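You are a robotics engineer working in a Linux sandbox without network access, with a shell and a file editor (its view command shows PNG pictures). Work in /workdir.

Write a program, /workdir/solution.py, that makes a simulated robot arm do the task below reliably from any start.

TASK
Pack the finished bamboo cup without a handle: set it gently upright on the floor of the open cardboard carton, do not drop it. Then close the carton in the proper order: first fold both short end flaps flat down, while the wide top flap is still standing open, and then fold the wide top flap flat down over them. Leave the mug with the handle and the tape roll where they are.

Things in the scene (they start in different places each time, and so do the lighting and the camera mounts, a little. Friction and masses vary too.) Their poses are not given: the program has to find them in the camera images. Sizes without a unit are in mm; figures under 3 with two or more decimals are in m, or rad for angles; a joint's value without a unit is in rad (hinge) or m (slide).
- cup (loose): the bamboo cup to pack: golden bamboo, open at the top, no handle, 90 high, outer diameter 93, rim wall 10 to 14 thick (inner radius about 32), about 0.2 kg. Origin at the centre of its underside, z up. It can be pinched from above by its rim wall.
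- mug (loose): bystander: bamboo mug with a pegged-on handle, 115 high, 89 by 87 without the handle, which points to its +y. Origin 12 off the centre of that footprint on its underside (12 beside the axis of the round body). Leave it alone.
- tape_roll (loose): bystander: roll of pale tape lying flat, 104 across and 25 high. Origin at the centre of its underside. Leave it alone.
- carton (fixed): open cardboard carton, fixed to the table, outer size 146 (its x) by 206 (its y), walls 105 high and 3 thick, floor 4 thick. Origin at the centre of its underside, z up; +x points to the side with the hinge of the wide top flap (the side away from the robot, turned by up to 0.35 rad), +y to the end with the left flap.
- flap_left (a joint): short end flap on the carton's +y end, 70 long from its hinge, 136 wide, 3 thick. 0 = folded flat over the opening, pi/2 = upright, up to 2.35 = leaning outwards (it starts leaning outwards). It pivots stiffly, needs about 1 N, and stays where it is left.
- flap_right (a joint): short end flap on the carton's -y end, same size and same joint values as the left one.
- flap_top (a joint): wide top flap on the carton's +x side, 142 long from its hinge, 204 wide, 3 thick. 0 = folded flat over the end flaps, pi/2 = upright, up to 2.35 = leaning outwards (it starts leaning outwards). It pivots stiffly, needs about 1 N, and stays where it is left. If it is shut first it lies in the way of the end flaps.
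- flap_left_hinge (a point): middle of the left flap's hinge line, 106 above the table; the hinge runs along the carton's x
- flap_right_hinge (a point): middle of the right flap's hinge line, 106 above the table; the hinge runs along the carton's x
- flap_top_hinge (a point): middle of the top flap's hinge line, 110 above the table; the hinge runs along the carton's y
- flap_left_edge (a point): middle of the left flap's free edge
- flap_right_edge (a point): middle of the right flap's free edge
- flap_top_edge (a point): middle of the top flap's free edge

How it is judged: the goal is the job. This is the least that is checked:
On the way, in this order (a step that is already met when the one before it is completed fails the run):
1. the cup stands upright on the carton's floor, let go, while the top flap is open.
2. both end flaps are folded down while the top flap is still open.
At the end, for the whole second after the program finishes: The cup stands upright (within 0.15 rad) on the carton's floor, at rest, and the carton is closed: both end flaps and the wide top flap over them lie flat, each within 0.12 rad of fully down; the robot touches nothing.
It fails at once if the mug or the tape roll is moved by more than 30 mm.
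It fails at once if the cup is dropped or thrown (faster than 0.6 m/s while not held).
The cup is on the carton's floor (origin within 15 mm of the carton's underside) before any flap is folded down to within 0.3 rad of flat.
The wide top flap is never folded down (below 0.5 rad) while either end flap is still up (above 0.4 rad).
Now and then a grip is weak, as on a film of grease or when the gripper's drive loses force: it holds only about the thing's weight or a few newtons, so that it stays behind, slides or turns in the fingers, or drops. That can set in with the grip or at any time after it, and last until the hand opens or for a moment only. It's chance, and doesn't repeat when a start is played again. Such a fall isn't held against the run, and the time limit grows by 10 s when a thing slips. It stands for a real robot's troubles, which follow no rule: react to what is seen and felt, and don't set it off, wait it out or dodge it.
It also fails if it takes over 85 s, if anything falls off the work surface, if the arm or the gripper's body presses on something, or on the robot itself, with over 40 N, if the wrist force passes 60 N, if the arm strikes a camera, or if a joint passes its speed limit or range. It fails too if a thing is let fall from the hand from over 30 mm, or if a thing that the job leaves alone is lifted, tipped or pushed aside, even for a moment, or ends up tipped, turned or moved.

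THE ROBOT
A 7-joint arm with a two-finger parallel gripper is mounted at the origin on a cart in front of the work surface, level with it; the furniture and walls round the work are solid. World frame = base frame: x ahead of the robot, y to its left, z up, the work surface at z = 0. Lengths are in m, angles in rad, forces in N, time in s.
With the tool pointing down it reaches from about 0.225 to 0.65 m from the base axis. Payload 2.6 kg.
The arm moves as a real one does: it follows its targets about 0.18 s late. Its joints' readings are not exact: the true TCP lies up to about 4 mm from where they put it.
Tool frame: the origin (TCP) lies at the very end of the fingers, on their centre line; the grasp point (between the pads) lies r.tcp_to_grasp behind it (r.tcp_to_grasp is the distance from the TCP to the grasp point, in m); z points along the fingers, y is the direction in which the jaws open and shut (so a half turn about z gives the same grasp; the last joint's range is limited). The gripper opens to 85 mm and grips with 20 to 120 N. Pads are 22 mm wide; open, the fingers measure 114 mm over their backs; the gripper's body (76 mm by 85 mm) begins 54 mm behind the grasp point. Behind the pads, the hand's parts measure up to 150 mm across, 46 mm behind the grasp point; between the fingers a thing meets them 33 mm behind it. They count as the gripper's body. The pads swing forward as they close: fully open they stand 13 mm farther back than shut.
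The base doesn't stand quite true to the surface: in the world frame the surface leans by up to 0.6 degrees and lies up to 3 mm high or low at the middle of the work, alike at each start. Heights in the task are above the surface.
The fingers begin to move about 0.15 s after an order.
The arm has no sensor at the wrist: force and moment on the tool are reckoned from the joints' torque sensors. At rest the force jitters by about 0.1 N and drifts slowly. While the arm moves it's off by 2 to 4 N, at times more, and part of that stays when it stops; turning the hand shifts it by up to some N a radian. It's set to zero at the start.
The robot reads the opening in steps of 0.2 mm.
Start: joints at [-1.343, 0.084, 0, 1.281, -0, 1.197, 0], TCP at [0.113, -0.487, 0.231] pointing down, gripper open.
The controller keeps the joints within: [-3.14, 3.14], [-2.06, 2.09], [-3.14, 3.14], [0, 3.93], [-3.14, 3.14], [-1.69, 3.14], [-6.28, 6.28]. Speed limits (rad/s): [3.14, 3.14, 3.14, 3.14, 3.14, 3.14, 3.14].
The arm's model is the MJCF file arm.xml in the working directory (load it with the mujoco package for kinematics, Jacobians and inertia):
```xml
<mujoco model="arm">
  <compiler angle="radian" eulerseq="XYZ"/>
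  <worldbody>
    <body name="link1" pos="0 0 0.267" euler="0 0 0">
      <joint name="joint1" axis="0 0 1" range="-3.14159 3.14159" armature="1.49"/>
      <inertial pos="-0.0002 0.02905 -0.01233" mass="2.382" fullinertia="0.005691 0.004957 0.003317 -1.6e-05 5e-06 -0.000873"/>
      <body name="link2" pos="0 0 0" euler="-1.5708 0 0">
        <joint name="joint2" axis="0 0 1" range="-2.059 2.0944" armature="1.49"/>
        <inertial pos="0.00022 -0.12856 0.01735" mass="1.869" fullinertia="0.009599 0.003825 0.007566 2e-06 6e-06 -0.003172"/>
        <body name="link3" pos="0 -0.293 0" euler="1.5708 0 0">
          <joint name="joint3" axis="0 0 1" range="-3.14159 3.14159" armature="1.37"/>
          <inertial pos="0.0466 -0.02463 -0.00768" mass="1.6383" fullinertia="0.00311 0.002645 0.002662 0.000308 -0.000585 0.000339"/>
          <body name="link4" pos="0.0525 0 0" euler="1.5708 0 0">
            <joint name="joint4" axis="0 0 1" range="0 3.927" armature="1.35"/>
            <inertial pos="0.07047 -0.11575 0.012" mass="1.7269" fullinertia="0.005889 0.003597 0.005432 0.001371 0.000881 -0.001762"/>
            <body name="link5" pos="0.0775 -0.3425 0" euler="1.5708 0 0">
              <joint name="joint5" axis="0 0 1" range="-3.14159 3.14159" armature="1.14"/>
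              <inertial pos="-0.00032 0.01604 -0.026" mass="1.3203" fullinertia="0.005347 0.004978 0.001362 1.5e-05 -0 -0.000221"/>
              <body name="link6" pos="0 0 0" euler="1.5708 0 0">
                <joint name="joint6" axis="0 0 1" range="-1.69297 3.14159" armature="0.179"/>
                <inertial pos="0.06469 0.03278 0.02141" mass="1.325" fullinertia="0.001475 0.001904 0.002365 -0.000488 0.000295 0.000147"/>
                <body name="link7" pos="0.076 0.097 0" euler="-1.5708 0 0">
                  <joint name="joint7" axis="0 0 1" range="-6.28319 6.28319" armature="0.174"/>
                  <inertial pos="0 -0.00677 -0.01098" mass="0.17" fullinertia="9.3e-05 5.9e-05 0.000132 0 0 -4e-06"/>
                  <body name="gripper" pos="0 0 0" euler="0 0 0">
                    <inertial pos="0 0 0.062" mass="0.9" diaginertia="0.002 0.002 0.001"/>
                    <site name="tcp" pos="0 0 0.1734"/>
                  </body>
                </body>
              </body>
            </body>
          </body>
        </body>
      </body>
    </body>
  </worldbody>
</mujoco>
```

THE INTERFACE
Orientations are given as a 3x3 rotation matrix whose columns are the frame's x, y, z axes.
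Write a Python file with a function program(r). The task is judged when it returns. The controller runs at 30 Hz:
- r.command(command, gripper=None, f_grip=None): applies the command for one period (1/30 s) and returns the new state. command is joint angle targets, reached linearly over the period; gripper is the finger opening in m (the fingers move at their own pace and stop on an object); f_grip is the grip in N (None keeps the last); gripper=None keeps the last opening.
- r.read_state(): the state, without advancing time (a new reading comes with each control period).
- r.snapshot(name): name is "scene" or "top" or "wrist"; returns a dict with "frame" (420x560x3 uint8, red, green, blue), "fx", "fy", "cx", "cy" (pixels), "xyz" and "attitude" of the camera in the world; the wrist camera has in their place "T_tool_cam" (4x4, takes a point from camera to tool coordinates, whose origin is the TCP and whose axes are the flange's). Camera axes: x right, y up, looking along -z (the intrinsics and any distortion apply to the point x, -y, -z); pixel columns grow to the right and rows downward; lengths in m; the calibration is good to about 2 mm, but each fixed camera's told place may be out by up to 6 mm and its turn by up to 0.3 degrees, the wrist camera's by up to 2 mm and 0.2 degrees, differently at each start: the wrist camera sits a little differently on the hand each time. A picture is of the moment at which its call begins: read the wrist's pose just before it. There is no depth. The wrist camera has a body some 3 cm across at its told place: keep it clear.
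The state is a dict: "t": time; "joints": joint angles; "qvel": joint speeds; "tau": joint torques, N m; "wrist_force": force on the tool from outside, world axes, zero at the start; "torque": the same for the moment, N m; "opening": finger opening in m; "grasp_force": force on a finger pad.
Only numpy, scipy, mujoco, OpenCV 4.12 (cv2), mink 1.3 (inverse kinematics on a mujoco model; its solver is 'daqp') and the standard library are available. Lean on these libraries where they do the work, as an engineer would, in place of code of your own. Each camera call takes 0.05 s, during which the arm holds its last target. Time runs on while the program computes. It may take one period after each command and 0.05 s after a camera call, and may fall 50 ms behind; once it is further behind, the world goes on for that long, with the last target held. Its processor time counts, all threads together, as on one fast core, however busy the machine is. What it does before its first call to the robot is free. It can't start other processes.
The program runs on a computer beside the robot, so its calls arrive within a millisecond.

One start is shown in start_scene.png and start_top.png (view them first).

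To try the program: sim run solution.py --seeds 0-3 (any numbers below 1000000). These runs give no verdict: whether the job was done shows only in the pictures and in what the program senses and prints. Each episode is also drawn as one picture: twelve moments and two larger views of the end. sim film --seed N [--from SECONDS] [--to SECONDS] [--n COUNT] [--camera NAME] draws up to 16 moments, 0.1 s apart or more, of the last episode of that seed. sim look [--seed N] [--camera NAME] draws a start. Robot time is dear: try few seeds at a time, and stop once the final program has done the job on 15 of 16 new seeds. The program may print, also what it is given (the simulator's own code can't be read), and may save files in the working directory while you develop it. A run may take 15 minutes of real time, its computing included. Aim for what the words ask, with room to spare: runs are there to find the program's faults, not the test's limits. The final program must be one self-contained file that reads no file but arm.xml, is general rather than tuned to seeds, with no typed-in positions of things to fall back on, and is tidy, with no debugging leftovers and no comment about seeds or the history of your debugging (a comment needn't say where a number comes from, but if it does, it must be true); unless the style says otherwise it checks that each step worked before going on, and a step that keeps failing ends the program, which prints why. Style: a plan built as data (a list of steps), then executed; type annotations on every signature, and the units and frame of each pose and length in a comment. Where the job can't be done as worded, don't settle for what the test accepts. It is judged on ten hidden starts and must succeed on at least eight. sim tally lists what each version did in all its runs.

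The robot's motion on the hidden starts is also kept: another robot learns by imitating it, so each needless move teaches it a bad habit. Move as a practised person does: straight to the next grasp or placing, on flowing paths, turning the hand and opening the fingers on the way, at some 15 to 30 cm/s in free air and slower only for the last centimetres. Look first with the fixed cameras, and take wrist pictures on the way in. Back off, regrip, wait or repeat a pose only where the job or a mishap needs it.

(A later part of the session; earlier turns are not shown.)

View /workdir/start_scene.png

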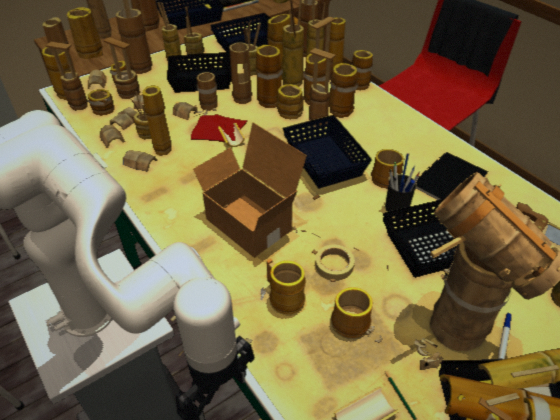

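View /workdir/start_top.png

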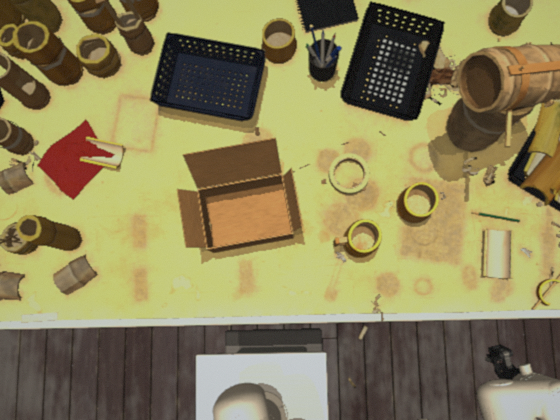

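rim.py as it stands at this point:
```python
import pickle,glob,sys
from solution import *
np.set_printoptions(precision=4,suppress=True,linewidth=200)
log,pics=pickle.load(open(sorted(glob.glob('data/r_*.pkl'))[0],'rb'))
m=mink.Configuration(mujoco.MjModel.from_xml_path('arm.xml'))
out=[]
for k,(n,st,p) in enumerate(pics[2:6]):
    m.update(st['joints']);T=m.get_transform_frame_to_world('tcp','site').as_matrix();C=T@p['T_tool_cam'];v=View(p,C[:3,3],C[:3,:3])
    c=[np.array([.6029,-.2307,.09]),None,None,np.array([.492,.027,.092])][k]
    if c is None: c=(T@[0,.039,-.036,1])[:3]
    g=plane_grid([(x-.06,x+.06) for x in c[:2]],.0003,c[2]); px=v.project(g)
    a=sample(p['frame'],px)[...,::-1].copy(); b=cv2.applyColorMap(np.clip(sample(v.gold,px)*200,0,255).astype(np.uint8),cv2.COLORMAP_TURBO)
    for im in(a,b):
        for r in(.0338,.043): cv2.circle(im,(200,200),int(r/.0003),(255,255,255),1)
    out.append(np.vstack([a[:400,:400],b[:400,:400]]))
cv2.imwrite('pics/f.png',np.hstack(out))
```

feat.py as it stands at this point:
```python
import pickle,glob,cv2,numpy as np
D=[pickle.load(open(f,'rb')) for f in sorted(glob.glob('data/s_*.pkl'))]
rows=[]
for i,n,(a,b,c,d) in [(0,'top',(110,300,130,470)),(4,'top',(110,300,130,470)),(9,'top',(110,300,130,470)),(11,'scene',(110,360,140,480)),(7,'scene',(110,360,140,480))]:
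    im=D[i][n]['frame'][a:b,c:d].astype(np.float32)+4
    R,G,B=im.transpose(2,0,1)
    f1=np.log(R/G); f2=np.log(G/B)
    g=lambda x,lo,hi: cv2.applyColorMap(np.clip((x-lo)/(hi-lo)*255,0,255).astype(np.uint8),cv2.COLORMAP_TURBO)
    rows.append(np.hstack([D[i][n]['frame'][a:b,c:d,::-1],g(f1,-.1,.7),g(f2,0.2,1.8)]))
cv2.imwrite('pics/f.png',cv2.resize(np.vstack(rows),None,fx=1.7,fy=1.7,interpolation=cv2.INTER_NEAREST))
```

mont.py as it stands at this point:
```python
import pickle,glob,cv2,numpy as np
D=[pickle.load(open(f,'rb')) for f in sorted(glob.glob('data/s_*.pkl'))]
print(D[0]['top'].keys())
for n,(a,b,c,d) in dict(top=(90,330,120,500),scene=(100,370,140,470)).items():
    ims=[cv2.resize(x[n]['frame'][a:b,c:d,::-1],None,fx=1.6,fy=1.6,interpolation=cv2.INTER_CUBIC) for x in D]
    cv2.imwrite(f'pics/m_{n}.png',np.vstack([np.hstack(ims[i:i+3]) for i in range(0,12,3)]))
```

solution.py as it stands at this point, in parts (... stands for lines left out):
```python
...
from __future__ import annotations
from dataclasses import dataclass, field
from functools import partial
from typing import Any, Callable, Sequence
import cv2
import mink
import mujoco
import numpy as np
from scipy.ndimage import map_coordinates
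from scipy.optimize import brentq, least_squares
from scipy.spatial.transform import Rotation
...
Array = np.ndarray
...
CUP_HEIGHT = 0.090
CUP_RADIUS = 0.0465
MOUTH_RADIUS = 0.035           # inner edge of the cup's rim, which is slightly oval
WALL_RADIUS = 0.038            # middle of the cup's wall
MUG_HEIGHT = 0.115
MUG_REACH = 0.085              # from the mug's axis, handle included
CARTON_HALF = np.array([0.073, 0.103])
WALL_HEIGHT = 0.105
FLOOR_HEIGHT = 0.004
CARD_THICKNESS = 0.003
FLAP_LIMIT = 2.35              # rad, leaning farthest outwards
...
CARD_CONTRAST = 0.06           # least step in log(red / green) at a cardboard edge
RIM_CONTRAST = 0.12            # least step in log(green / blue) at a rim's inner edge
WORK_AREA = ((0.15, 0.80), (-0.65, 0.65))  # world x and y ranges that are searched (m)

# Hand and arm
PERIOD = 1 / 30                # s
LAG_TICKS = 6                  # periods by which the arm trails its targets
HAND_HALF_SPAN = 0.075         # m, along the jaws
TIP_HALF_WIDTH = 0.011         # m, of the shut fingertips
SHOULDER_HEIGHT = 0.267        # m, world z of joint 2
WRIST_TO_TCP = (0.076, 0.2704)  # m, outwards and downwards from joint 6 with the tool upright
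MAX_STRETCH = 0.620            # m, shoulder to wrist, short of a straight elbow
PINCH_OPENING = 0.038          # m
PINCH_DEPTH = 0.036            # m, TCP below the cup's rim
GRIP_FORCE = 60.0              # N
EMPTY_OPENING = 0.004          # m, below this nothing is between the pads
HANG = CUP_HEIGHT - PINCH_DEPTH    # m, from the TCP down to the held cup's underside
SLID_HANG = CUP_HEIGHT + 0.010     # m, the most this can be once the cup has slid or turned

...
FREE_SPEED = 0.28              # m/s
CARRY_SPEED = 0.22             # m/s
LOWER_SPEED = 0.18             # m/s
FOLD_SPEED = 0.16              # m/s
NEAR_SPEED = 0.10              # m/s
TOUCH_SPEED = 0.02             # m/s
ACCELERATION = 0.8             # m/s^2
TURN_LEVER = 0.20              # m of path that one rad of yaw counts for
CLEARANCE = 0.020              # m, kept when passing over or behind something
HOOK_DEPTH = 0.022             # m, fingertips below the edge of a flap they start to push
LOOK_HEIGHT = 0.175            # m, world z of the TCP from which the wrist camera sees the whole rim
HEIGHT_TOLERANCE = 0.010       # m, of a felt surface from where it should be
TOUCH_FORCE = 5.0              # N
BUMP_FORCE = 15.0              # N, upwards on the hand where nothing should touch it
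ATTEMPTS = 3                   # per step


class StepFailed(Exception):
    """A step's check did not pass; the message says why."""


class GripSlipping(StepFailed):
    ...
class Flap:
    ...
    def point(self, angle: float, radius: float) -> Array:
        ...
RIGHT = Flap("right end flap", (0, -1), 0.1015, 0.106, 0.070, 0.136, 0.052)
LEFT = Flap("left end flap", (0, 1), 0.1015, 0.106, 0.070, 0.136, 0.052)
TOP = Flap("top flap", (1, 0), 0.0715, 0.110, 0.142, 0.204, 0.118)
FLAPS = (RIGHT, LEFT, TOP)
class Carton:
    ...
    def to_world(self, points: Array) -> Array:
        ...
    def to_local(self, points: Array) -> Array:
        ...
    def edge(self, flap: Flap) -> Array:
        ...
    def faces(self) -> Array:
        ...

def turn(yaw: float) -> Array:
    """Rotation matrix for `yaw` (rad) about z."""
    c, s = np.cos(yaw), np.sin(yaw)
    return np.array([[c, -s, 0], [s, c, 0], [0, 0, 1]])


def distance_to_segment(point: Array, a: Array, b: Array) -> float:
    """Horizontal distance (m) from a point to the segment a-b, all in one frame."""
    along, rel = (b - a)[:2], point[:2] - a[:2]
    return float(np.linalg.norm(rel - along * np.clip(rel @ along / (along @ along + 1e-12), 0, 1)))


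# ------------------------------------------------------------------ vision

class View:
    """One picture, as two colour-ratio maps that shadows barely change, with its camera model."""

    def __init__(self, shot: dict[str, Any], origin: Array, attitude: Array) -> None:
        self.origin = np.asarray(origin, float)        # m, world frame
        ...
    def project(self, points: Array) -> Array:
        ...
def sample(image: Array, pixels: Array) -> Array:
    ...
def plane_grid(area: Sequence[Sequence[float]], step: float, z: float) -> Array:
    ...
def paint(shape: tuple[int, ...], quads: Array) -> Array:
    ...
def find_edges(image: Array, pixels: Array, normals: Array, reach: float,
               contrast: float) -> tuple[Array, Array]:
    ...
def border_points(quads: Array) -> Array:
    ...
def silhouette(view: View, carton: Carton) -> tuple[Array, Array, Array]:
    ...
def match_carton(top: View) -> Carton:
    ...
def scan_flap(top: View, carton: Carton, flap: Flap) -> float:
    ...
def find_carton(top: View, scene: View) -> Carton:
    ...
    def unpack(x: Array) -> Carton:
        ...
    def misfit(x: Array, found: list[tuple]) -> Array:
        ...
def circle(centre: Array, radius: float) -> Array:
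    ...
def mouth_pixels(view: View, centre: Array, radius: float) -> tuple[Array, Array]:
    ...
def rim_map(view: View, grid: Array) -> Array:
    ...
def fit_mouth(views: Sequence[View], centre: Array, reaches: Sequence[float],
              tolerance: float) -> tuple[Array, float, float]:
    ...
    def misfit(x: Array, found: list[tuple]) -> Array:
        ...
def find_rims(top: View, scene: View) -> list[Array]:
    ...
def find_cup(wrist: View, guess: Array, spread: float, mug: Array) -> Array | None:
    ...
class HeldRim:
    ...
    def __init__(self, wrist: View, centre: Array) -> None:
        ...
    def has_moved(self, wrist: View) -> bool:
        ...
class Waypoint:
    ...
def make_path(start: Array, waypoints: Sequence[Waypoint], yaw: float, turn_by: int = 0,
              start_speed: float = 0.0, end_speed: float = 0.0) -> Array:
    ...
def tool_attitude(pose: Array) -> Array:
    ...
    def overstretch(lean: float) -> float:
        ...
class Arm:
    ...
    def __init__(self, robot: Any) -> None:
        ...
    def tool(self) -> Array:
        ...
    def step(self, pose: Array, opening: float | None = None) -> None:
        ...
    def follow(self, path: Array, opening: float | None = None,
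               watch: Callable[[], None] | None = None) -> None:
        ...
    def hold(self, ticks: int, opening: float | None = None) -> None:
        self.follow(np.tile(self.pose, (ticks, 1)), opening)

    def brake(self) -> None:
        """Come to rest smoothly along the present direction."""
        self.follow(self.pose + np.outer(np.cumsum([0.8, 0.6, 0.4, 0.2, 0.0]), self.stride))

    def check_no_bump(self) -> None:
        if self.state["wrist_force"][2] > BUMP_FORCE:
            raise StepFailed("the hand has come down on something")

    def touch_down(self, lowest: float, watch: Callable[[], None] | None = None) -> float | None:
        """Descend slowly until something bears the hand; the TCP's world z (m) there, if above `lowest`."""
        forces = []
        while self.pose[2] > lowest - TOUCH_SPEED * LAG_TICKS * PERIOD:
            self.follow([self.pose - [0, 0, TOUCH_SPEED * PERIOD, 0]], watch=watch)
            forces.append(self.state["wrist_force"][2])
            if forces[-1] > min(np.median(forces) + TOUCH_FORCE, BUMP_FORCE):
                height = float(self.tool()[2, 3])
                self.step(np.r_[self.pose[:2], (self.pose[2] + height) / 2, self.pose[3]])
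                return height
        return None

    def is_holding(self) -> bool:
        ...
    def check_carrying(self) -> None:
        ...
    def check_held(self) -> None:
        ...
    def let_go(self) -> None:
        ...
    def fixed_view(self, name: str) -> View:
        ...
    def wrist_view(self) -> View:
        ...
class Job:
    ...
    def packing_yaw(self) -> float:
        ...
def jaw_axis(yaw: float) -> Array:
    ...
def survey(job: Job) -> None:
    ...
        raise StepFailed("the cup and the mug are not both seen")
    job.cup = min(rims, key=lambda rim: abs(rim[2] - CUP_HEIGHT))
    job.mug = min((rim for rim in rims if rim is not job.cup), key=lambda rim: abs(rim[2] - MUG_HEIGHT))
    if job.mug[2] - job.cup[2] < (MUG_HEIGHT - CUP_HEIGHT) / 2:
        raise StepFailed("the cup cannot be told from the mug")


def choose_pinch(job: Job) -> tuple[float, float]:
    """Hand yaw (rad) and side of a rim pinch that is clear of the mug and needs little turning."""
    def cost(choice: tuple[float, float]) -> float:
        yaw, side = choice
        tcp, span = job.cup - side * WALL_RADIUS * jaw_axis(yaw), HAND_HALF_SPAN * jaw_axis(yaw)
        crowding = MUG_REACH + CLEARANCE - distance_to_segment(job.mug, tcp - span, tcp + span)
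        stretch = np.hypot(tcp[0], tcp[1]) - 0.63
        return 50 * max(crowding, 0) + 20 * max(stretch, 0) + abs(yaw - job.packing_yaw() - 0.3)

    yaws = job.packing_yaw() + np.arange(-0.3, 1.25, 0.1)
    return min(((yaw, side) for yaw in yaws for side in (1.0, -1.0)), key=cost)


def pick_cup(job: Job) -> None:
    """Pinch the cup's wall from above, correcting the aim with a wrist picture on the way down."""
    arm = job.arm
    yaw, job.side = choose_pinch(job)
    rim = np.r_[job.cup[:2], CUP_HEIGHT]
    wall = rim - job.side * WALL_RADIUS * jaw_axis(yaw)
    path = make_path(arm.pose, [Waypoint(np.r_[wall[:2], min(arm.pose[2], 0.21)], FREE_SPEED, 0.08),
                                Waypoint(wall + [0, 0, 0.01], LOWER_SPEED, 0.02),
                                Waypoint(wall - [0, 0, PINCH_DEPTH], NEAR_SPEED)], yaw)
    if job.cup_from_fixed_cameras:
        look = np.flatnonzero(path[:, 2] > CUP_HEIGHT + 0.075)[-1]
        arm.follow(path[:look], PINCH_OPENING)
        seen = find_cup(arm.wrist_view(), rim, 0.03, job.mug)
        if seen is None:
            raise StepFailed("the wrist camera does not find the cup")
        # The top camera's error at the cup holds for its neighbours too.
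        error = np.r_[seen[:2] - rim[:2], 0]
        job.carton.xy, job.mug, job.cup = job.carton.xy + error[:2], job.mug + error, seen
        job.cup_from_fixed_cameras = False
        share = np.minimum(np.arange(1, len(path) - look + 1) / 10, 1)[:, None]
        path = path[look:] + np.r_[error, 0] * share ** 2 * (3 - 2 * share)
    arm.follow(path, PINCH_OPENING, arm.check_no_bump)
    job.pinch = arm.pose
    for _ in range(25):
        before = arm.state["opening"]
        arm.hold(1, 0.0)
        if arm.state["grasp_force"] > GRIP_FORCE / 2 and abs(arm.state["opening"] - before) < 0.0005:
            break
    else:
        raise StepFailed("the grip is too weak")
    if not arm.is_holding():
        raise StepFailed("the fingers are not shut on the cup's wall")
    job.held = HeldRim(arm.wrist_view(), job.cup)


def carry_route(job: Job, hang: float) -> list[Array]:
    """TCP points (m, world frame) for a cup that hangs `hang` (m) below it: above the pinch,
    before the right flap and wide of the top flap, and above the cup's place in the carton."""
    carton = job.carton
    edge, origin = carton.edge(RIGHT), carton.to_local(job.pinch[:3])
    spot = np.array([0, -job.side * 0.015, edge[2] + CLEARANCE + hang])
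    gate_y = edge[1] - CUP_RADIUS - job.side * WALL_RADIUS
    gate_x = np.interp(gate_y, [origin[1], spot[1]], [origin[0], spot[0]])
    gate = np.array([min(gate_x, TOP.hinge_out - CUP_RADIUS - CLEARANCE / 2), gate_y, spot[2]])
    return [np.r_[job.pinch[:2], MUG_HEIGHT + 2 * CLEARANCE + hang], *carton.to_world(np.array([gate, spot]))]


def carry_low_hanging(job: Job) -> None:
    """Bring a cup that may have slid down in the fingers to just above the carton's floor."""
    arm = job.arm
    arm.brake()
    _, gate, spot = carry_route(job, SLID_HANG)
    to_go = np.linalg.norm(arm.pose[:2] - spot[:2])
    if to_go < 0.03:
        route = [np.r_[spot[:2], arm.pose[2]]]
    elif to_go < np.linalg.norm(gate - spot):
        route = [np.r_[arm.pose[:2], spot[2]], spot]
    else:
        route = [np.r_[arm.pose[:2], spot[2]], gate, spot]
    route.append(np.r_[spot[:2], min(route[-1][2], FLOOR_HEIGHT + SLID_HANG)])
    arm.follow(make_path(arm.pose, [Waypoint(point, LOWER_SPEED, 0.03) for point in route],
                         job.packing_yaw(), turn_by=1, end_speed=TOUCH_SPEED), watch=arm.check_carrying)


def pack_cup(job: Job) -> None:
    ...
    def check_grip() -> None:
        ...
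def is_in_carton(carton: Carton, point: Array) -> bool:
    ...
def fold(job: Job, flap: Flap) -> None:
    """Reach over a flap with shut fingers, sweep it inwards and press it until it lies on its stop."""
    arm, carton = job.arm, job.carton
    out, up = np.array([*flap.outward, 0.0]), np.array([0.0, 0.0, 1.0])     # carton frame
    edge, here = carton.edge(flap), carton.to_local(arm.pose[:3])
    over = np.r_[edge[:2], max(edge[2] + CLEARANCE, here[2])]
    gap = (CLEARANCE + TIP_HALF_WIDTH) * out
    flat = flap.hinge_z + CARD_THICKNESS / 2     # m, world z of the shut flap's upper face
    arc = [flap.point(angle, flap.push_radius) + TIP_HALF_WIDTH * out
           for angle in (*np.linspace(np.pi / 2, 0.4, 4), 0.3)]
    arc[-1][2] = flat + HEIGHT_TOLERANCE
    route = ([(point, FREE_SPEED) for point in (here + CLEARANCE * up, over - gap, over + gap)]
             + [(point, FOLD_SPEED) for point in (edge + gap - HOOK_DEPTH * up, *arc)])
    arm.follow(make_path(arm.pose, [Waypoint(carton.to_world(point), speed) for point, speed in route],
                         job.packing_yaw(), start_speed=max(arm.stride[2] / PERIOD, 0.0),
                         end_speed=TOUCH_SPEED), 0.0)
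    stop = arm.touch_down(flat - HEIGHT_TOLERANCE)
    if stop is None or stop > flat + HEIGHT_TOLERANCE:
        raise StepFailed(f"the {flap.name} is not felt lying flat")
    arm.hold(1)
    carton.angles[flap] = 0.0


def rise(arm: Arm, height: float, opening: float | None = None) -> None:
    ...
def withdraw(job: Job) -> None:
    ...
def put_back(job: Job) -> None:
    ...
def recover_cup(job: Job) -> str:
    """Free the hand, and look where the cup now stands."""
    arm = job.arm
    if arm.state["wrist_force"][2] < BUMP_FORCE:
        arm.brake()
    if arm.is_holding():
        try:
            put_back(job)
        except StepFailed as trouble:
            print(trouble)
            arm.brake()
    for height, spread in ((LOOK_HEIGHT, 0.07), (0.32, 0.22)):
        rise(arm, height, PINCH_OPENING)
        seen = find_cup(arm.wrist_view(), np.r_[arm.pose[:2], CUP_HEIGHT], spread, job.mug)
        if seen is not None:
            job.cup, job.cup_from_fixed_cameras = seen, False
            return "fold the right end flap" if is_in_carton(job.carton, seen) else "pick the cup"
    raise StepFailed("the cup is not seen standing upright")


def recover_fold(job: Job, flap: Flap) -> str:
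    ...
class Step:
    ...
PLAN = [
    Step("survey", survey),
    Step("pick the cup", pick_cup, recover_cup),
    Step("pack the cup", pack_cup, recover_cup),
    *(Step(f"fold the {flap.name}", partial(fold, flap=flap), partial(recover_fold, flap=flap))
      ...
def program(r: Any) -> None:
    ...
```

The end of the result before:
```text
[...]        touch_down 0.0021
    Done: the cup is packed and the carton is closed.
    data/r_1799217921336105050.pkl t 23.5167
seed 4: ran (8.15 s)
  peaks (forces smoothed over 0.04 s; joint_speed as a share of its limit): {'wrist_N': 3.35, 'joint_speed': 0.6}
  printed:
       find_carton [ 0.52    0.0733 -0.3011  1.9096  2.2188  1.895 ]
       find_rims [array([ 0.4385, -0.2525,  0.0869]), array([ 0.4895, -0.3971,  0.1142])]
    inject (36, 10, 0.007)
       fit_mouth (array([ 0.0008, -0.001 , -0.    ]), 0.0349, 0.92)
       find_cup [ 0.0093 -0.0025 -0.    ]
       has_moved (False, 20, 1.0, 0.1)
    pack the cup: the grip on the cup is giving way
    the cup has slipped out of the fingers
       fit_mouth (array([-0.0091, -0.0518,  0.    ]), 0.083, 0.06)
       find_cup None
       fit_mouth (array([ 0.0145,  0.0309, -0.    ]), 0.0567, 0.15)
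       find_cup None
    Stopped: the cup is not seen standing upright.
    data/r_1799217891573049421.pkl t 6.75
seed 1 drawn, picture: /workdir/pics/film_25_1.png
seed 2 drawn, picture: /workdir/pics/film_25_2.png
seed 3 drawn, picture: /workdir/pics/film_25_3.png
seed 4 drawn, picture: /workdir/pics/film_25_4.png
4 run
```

```bash
cd /workdir; python show.py data/r_1799217891573049421.pkl; cp pics/w.png pics/w4.png; python show.py data/r_1799217921336105050.pkl 3.5 5.2
```

View /workdir/pics/p.png

View /workdir/pics/film_25_4.png

```text
3.52 [ 0.4888 -0.3611  0.0579] [ 0.4889 -0.3611  0.0544] [ 0.4 -3.6 -2.5] 0.0084 62.6
3.55 [ 0.4888 -0.3611  0.061 ] [ 0.4887 -0.361   0.0547] [-0.2 -3.2 -2.4] 0.0096 21.1
3.58 [ 0.4888 -0.3611  0.065 ] [ 0.4886 -0.3609  0.0553] [-0.5 -3.1 -2.9] 0.0102 6.9
3.62 [ 0.4888 -0.3611  0.0681] [ 0.4885 -0.3609  0.0565] [-0.6 -3.1 -3.9] 0.0104 4.0
3.65 [ 0.4888 -0.3611  0.0705] [ 0.4884 -0.3609  0.0582] [-1.  -3.7 -3. ] 0.0104 3.6
3.68 [ 0.4888 -0.3611  0.0721] [ 0.4885 -0.3609  0.0604] [-1.  -4.2 -3.9] 0.0104 2.3
3.72 [ 0.4888 -0.3611  0.0729] [ 0.4886 -0.361   0.0627] [-1.5 -2.8 -3.6] 0.0104 1.9
3.75 [ 0.4888 -0.3611  0.0729] [ 0.4888 -0.3611  0.065 ] [-0.1 -0.8 -2.5] 0.0104 1.6
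3.78 [ 0.4888 -0.3611  0.0729] [ 0.4889 -0.3612  0.067 ] [ 0.  -2.6 -2.1] 0.0101 2.4
3.82 [ 0.4888 -0.3611  0.0722] [ 0.489  -0.3612  0.0687] [-0.3 -1.4 -1.9] 0.0099 3.3
3.85 [ 0.4888 -0.3611  0.0715] [ 0.4891 -0.3613  0.0699] [-1.3 -1.4 -2.7] 0.0098 3.7
3.88 [ 0.4888 -0.3611  0.0709] [ 0.4891 -0.3613  0.0707] [-0.7 -1.5 -2.7] 0.0098 3.8
3.92 [ 0.4888 -0.3611  0.0702] [ 0.4891 -0.3613  0.0711] [-0.6 -1.2 -2.9] 0.0098 3.8
3.95 [ 0.4888 -0.3611  0.0695] [ 0.4891 -0.3613  0.0712] [-0.3 -1.3 -3. ] 0.0098 3.8
3.98 [ 0.4888 -0.3611  0.0689] [ 0.4891 -0.3613  0.0711] [-0.6 -1.3 -2.3] 0.0098 3.9
4.02 [ 0.4888 -0.3611  0.0682] [ 0.4891 -0.3612  0.0709] [ 0.1 -1.1 -2.3] 0.0098 4.0
4.05 [ 0.4888 -0.3611  0.0675] [ 0.4891 -0.3612  0.0705] [-0.8 -1.4 -2. ] 0.0098 4.3
4.08 [ 0.4888 -0.3611  0.0669] [ 0.4891 -0.3612  0.0701] [-1.4 -1.1 -0.9] 0.0098 4.6
4.12 [ 0.4888 -0.3611  0.0662] [ 0.4891 -0.3612  0.0695] [-0.9 -1.7 -0.5] 0.0098 5.0
4.15 [ 0.4888 -0.3611  0.0655] [ 0.4891 -0.3611  0.0689] [-1.  -1.9 -0.9] 0.0098 5.4
4.18 [ 0.4888 -0.3611  0.0649] [ 0.4891 -0.3611  0.0683] [-0.4 -1.3 -0.9] 0.0098 6.0
4.22 [ 0.4888 -0.3611  0.0642] [ 0.489  -0.361   0.0677] [-0.3 -1.4 -0.1] 0.0099 4.7
4.25 [ 0.4888 -0.3611  0.0635] [ 0.489 -0.361  0.067] [-0.4 -1.5 -0.2] 0.0099 4.0
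4.28 [ 0.4888 -0.3611  0.0629] [ 0.489  -0.361   0.0664] [-0.8 -1.6 -0.2] 0.0099 4.1
4.32 [ 0.4888 -0.3611  0.0622] [ 0.489  -0.361   0.0657] [-1.  -1.4 -0.6] 0.0101 3.9
4.35 [ 0.4888 -0.3611  0.0615] [ 0.489 -0.361  0.065] [-1.7 -2.2 -0.5] 0.0101 3.7
4.38 [ 0.4888 -0.3611  0.0609] [ 0.489  -0.361   0.0644] [-1.9 -2.7  0.1] 0.0101 4.0
4.42 [ 0.4888 -0.3611  0.0602] [ 0.489  -0.361   0.0637] [-2.  -2.2  0.2] 0.0102 3.8
4.45 [ 0.4888 -0.3611  0.0595] [ 0.489 -0.361  0.063] [-2.  -2.2  0.7] 0.0102 3.7
4.48 [ 0.4888 -0.3611  0.0589] [ 0.489  -0.361   0.0623] [-1.7 -2.2  1.1] 0.0102 4.0
4.52 [ 0.4888 -0.3611  0.0582] [ 0.489  -0.3609  0.0617] [-2.  -2.3  1.1] 0.0104 3.8
4.55 [ 0.4888 -0.3611  0.0575] [ 0.489  -0.3609  0.061 ] [-1.6 -2.6  0.7] 0.0104 3.7
4.58 [ 0.4888 -0.3611  0.0569] [ 0.489  -0.3609  0.0603] [-1.7 -2.6  0.9] 0.0104 4.0
4.62 [ 0.4888 -0.3611  0.0562] [ 0.489  -0.3609  0.0597] [-0.9 -1.8  0.7] 0.0104 3.8
4.65 [ 0.4888 -0.3611  0.0555] [ 0.489  -0.3609  0.059 ] [-1.6 -0.8  0.3] 0.0105 3.7
4.68 [ 0.4888 -0.3611  0.0549] [ 0.489  -0.3609  0.0583] [-1.6 -1.4 -0.2] 0.0105 4.0
4.72 [ 0.4888 -0.3611  0.0542] [ 0.489  -0.3609  0.0576] [-1.8 -0.9  0.3] 0.0105 3.9
4.75 [ 0.4888 -0.3611  0.0535] [ 0.489  -0.3608  0.057 ] [-1.2 -1.1 -0.2] 0.0107 3.7
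4.78 [ 0.4888 -0.3611  0.0529] [ 0.489  -0.3608  0.0563] [-1.7 -1.2  0.1] 0.0107 3.9
4.82 [ 0.4888 -0.3611  0.0522] [ 0.489  -0.3608  0.0556] [-1.7  0.1  0.8] 0.0107 3.9
4.85 [ 0.4888 -0.3611  0.0515] [ 0.489  -0.3608  0.0549] [-1.5 -0.1  0.7] 0.0107 3.8
4.88 [ 0.4888 -0.3611  0.0509] [ 0.489  -0.3608  0.0543] [-1.5 -0.5  0.6] 0.0107 3.8
4.92 [ 0.4888 -0.3611  0.0502] [ 0.489  -0.3608  0.0536] [-1.4 -1.5 -0.4] 0.0121 0.0
4.95 [ 0.4888 -0.3611  0.0495] [ 0.489  -0.3609  0.0529] [-1.8 -1.7 -0.8] 0.015 0.0
4.98 [ 0.4888 -0.3611  0.0489] [ 0.4889 -0.361   0.0522] [-2.3 -1.4 -1.8] 0.0153 0.0
5.02 [ 0.4888 -0.3611  0.0482] [ 0.4889 -0.361   0.0516] [-1.2 -1.8 -1.6] 0.0153 0.0
5.05 [ 0.4888 -0.3611  0.0475] [ 0.4889 -0.3611  0.0509] [-0.3 -1.9 -1.7] 0.0153 0.0
5.08 [ 0.4888 -0.3611  0.0469] [ 0.4888 -0.3611  0.0502] [ 0.5 -2.1 -1.2] 0.0153 0.0
5.12 [ 0.4888 -0.3611  0.0462] [ 0.4888 -0.3611  0.0495] [ 0.5 -2.1 -1.1] 0.0153 0.0
5.15 [ 0.4888 -0.3611  0.0455] [ 0.4888 -0.3611  0.0489] [ 0.2 -2.2 -1.6] 0.0153 0.0
5.18 [ 0.4888 -0.3611  0.0449] [ 0.4888 -0.3611  0.0482] [ 0.4 -1.7 -2.5] 0.0153 0.0
```

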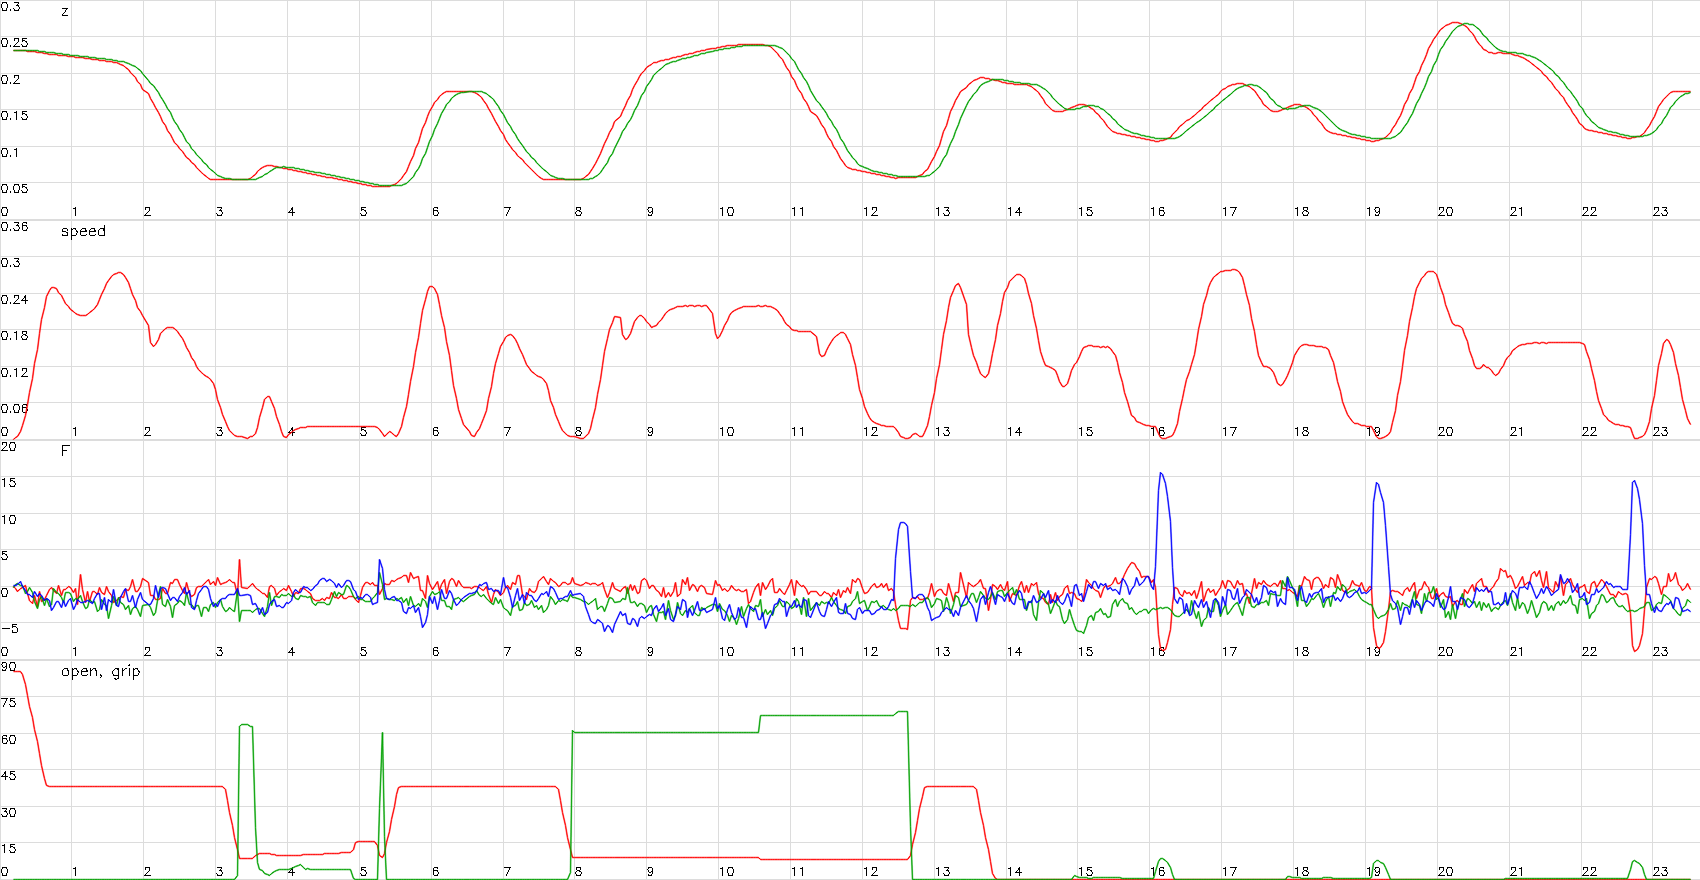

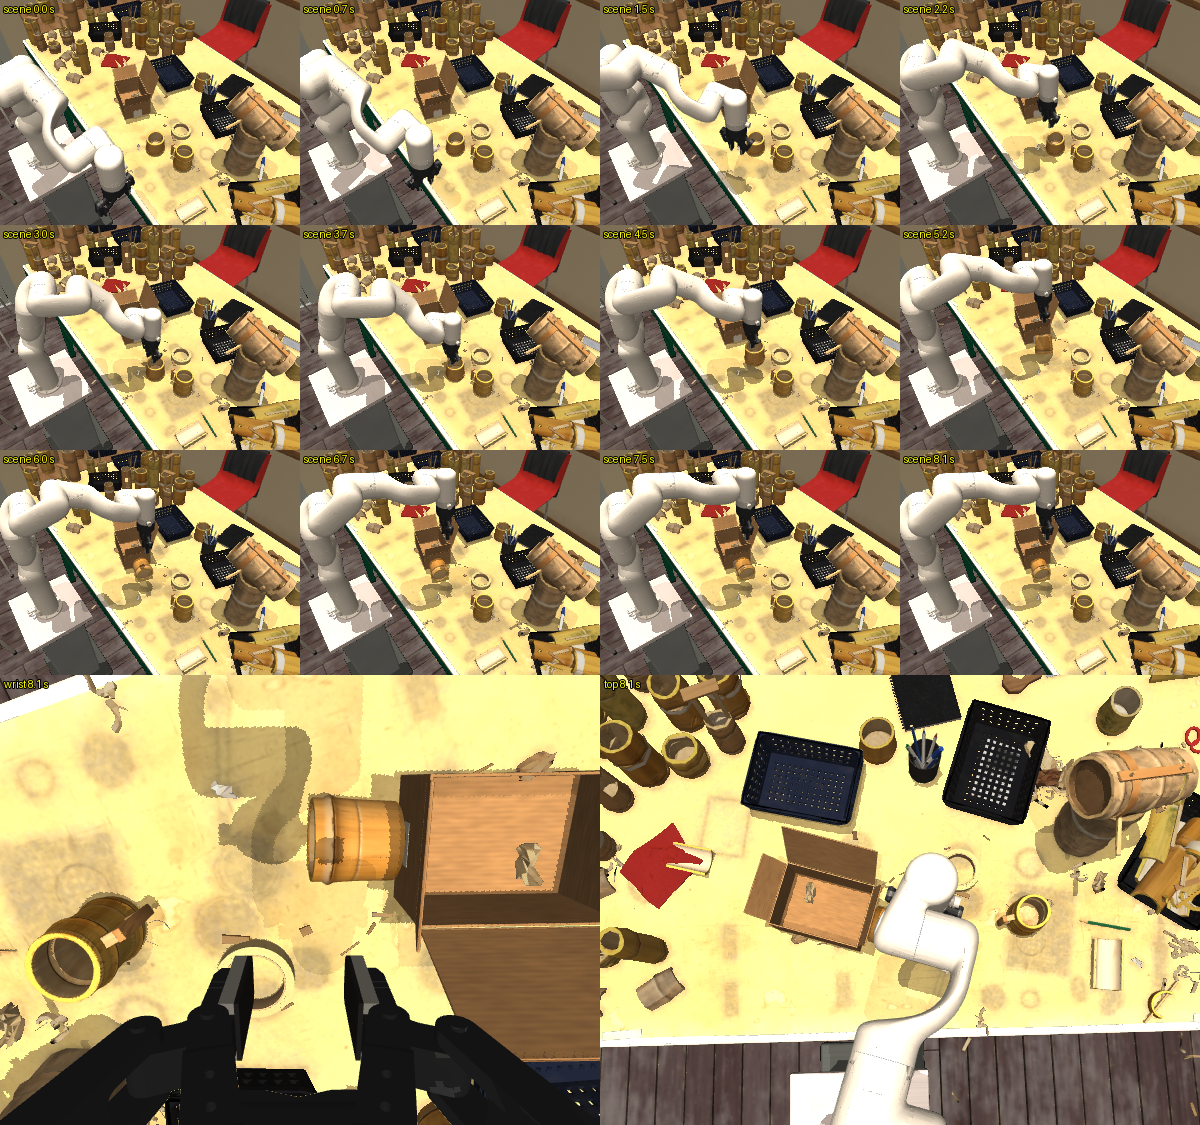

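```bash
cd /workdir; cat > edit.py <<'E'
s=open('solution.py').read()
def rep(a,b):
    global s
    assert s.count(a)==1,a
    s=s.replace(a,b)
def between(a,b,new):
    global s
    i=s.index(a); j=s.index(b,i) if b else len(s)
    s=s[:i]+new+s[j:]
between("def distance_to_segment","# ------------------------------------------------------------------ vision",'''def distance_to_segment(points: Array, a: Array, b: Array) -> float:
    """Least horizontal distance (m) from any of the points to the segment a-b, all in one frame."""
    along, rel = (b - a)[:2], np.atleast_2d(points)[:, :2] - a[:2]
    nearest = np.outer(np.clip(rel @ along / (along @ along), 0, 1), along)
    return float(np.linalg.norm(rel - nearest, axis=1).min())


''')
between("def choose_pinch","    yaws = job",'''def choose_pinch(job: Job) -> tuple[float, float]:
    """Hand yaw (rad) and side of a rim pinch that is clear of mug and carton and needs little turning."""
    cardboard = border_points(job.carton.faces())

    def cost(choice: tuple[float, float]) -> float:
        yaw, side = choice
        tcp, span = job.cup - side * WALL_RADIUS * jaw_axis(yaw), HAND_HALF_SPAN * jaw_axis(yaw)
        camera = tcp + turn(yaw) @ [CAMERA_OFFSET, 0, 0]
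        crowding = max(MUG_REACH + CLEARANCE - distance_to_segment(job.mug, tcp - span, tcp + span),
                       2 * CLEARANCE - distance_to_segment(cardboard, tcp - span, tcp + span),
                       2 * CLEARANCE - distance_to_segment(cardboard, tcp, camera), 0)
        stretch = max(np.hypot(tcp[0], tcp[1]) - EASY_REACH, 0)
        return 50 * crowding + 20 * stretch + abs(yaw - job.packing_yaw() - 0.3)

''')
rep("TIP_HALF_WIDTH = 0.011 ","CAMERA_OFFSET = 0.080          # m, of the wrist camera along tool x\nTIP_HALF_WIDTH = 0.011 ")
rep("PINCH_OPENING = 0.038 ","EASY_REACH = 0.630             # m, from the base axis, within which a pinch is preferred\nPINCH_OPENING = 0.038 ")
rep("edge[2] + CLEARANCE + hang])","RIGHT.hinge_z + RIGHT.length + CLEARANCE + hang])")
rep("ATTEMPTS = 3 ","ATTEMPTS = 4 ")
rep('''    def check_no_bump(self) -> None:
        if self.state["wrist_force"][2] > BUMP_FORCE:
''','''    def ease_off(self) -> None:
        """After a contact, bring the target back to the height that the TCP has really reached."""
        self.follow(np.linspace(self.pose, np.r_[self.pose[:2], self.tool()[2, 3], self.pose[3]], 4)[1:])
        self.stride = np.zeros(4)

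    def check_no_bump(self) -> None:
        if self.state["wrist_force"][2] > BUMP_FORCE:
            self.ease_off()
''')
rep("                self.step(np.r_[self.pose[:2], (self.pose[2] + height) / 2, self.pose[3]])\n","                self.ease_off()\n")
rep("    arm.hold(1)\n","")
rep('''    if arm.state["wrist_force"][2] < BUMP_FORCE:
        arm.brake()
''',"    arm.brake()\n")
rep("end_speed=TOUCH_SPEED), 0.0)","end_speed=TOUCH_SPEED), 0.0, arm.check_no_bump)")
rep("np.r_[wall[:2], min(arm.pose[2], 0.21)]","np.r_[wall[:2], min(arm.pose[2], APPROACH_HEIGHT)]")
rep("LOOK_HEIGHT = 0.175 ","APPROACH_HEIGHT = 0.210        # m, world z of the TCP on its way to the cup\nSEARCH_HEIGHT = 0.320          # m, world z of the TCP when looking for a fallen cup\nLOOK_HEIGHT = 0.175 ")
rep("(0.32, 0.22)","(SEARCH_HEIGHT, 0.22)")
open('solution.py','w').write(s)
E
python edit.py
cat > ov.py <<'E'
import pickle,glob,sys
from solution import *
m=mink.Configuration(mujoco.MjModel.from_xml_path('arm.xml'))
def W(st,p):
    m.update(st['joints']);C=m.get_transform_frame_to_world('tcp','site').as_matrix()@p['T_tool_cam'];return View(p,C[:3,3],C[:3,:3])
out=[]
for f in sorted(glob.glob('data/r_*.pkl'))[1:5]:
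    log,pics=pickle.load(open(f,'rb'))
    top,scene=[View(p,p['xyz'],p['attitude']) for n,st,p in pics[:2]]
    c=find_carton(top,scene); r=sorted(find_rims(top,scene),key=lambda x:x[2]); g=np.r_[r[0][:2],.09]
    c.xy+=(find_cup(W(*pics[2][1:]),g,.03,r[1])-g)[:2]
    n,st,p=pics[-3]; v=W(st,p); im=p['frame'][...,::-1].copy()
    for x in v.project(c.faces()[:7]): cv2.polylines(im,[np.round(x).astype(np.int32)],True,(255,255,0),1,cv2.LINE_AA)
    out.append(im)
cv2.imwrite('pics/f.png',np.vstack([np.hstack(out[:2]),np.hstack(out[2:])]))
for f in sorted(glob.glob('data/s_*.pkl')):
    d=pickle.load(open(f,'rb')); top,scene=[View(d[n],d[n]['xyz'],d[n]['attitude']) for n in('top','scene')]
    j=Job(None); j.carton=find_carton(top,scene); j.cup,j.mug=sorted(find_rims(top,scene),key=lambda x:x[2])
    import time;t=time.process_time(); y,sd=choose_pinch(j); tcp=j.cup-sd*WALL_RADIUS*jaw_axis(y); sp=.075*jaw_axis(y)
    print(j.cup.round(2),round(y-j.packing_yaw(),2),sd,round(distance_to_segment(j.mug,tcp-sp,tcp+sp),3),round(distance_to_segment(border_points(j.carton.faces()),tcp-sp,tcp+sp),3),round(np.hypot(*tcp[:2]),3),round(time.process_time()-t,3))
E
python ov.py;  cat solution.py harness.txt > dev.py; sim run dev.py --seeds 5-8
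```

View /workdir/pics/f.png

```text
[ 0.59 -0.24  0.09] 0.3 -1.0 0.149 0.078 0.629 0.005
[ 0.43 -0.25  0.09] 0.3 -1.0 0.124 0.168 0.461 0.005
[ 0.61 -0.23  0.09] 0.3 -1.0 0.151 0.053 0.637 0.006
[ 0.5  -0.4   0.09] 0.3 -1.0 0.148 0.194 0.606 0.006
[ 0.61 -0.27  0.09] 0.3 -1.0 0.145 0.071 0.642 0.006
[ 0.44 -0.25  0.09] 0.3 -1.0 0.119 0.103 0.488 0.004
[ 0.58 -0.23  0.09] 0.3 -1.0 0.172 0.074 0.607 0.008
[ 0.49 -0.4   0.09] 0.3 -1.0 0.127 0.247 0.608 0.006
[ 0.58 -0.25  0.09] 0.3 -1.0 0.18 0.139 0.606 0.004
[ 0.6  -0.23  0.09] 0.1 -1.0 0.161 0.04 0.632 0.005
[ 0.45 -0.23  0.09] 0.3 1.0 0.109 0.124 0.542 0.006
[ 0.5  -0.41  0.09] 0.2 -1.0 0.109 0.222 0.625 0.006
seed 5: ran (20.4 s)
  peaks (forces smoothed over 0.04 s; joint_speed as a share of its limit): {'wrist_N': 13.72, 'joint_speed': 0.61}
  printed:
       find_carton [ 0.5152  0.1008 -0.1585  2.1328  2.0246  1.7198]
       find_rims [array([ 0.4107, -0.2531,  0.1121]), array([ 0.5807, -0.2302,  0.0887])]
       fit_mouth (array([-0.    ,  0.0009, -0.    ]), 0.0344, 0.9)
       find_cup [ 0.0035  0.0019 -0.    ]
       has_moved (False, 22, 1.0, 0.1)
       has_moved (False, 22, 1.0, 0.2)
       has_moved (False, 22, 1.0, 0.5)
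       touch_down -0.0017
       fit_mouth (array([ 0.0004, -0.0008, -0.    ]), 0.0344, 0.88)
       find_cup [ 0.0014 -0.0023 -0.    ]
       touch_down 0.0029
       touch_down 0.0027
       touch_down 0.0021
    Done: the cup is packed and the carton is closed.
    data/r_1799218057239162490.pkl t 19.0
seed 6: ran (20.72 s, 0.16 s of it while the program computed)
  peaks (forces smoothed over 0.04 s; joint_speed as a share of its limit): {'wrist_N': 14.94, 'joint_speed': 0.61}
  printed:
       find_carton [ 0.4936  0.0542 -0.0917  2.2759  1.8918  1.839 ]
       find_rims [array([ 0.4898, -0.3758,  0.1172]), array([ 0.6077, -0.2664,  0.091 ])]
       fit_mouth (array([-0.0003, -0.0007,  0.    ]), 0.0354, 0.9)
       find_cup [0.0057 0.0028 0.    ]
       has_moved (False, 20, 1.0, 0.1)
       has_moved (False, 20, 1.0, 0.1)
       has_moved (False, 20, 1.0, 0.3)
       touch_down -0.0019
       fit_mouth (array([0.0021, 0.0014, 0.    ]), 0.0354, 0.9)
       find_cup [ 0.0006 -0.0026  0.    ]
       touch_down 0.0029
       touch_down 0.0027
       touch_down 0.0021
    Done: the cup is packed and the carton is closed.
    data/r_1799218060599378302.pkl t 19.325
seed 7: ran (21.07 s)
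  peaks (forces smoothed over 0.04 s; joint_speed as a share of its limit): {'wrist_N': 13.55, 'joint_speed': 0.57}
  printed:
       find_carton [ 0.5022  0.1119 -0.2001  2.3266  2.0887  1.7682]
       find_rims [array([ 0.4917, -0.401 ,  0.0857]), array([ 0.6025, -0.2522,  0.1122])]
       fit_mouth (array([ 0.0011, -0.0003,  0.    ]), 0.0353, 0.9)
       find_cup [ 0.0046 -0.0018  0.    ]
       has_moved (False, 23, 1.0, 0.1)
       has_moved (False, 23, 1.0, 0.3)
       has_moved (False, 23, 1.0, 0.6)
       touch_down -0.0016
       fit_mouth (array([0.0005, 0.0009, 0.    ]), 0.0353, 0.83)
       find_cup [-0.001  -0.0031  0.    ]
       touch_down 0.0029
       touch_down 0.0027
       touch_down 0.0021
    Done: the cup is packed and the carton is closed.
    data/r_1799218058333134023.pkl t 19.6667
seed 8: ran (20.73 s)
  peaks (forces smoothed over 0.04 s; joint_speed as a share of its limit): {'wrist_N': 14.23, 'joint_speed': 0.56}
  printed:
       find_carton [0.4771 0.1174 0.199  2.1078 2.1019 1.8826]
       find_rims [array([ 0.4752, -0.4148,  0.1172]), array([ 0.5829, -0.2533,  0.0913])]
       fit_mouth (array([-0.0002,  0.0004,  0.    ]), 0.0353, 0.88)
       find_cup [0.0083 0.0039 0.    ]
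       has_moved (False, 17, 1.0, 0.2)
       has_moved (False, 17, 1.0, 0.2)
       has_moved (False, 17, 1.0, 0.3)
       touch_down -0.0019
       fit_mouth (array([0.001 , 0.0002, 0.    ]), 0.0355, 0.83)
       find_cup [ 0.002  -0.0038  0.    ]
       touch_down 0.003
       touch_down 0.0024
       touch_down 0.0021
    Done: the cup is packed and the carton is closed.
    data/r_1799218062935204461.pkl t 19.3333
seed 5 drawn, picture: /workdir/pics/film_29_5.png
seed 6 drawn, picture: /workdir/pics/film_29_6.png
seed 7 drawn, picture: /workdir/pics/film_29_7.png
seed 8 drawn, picture: /workdir/pics/film_29_8.png
4 run
```

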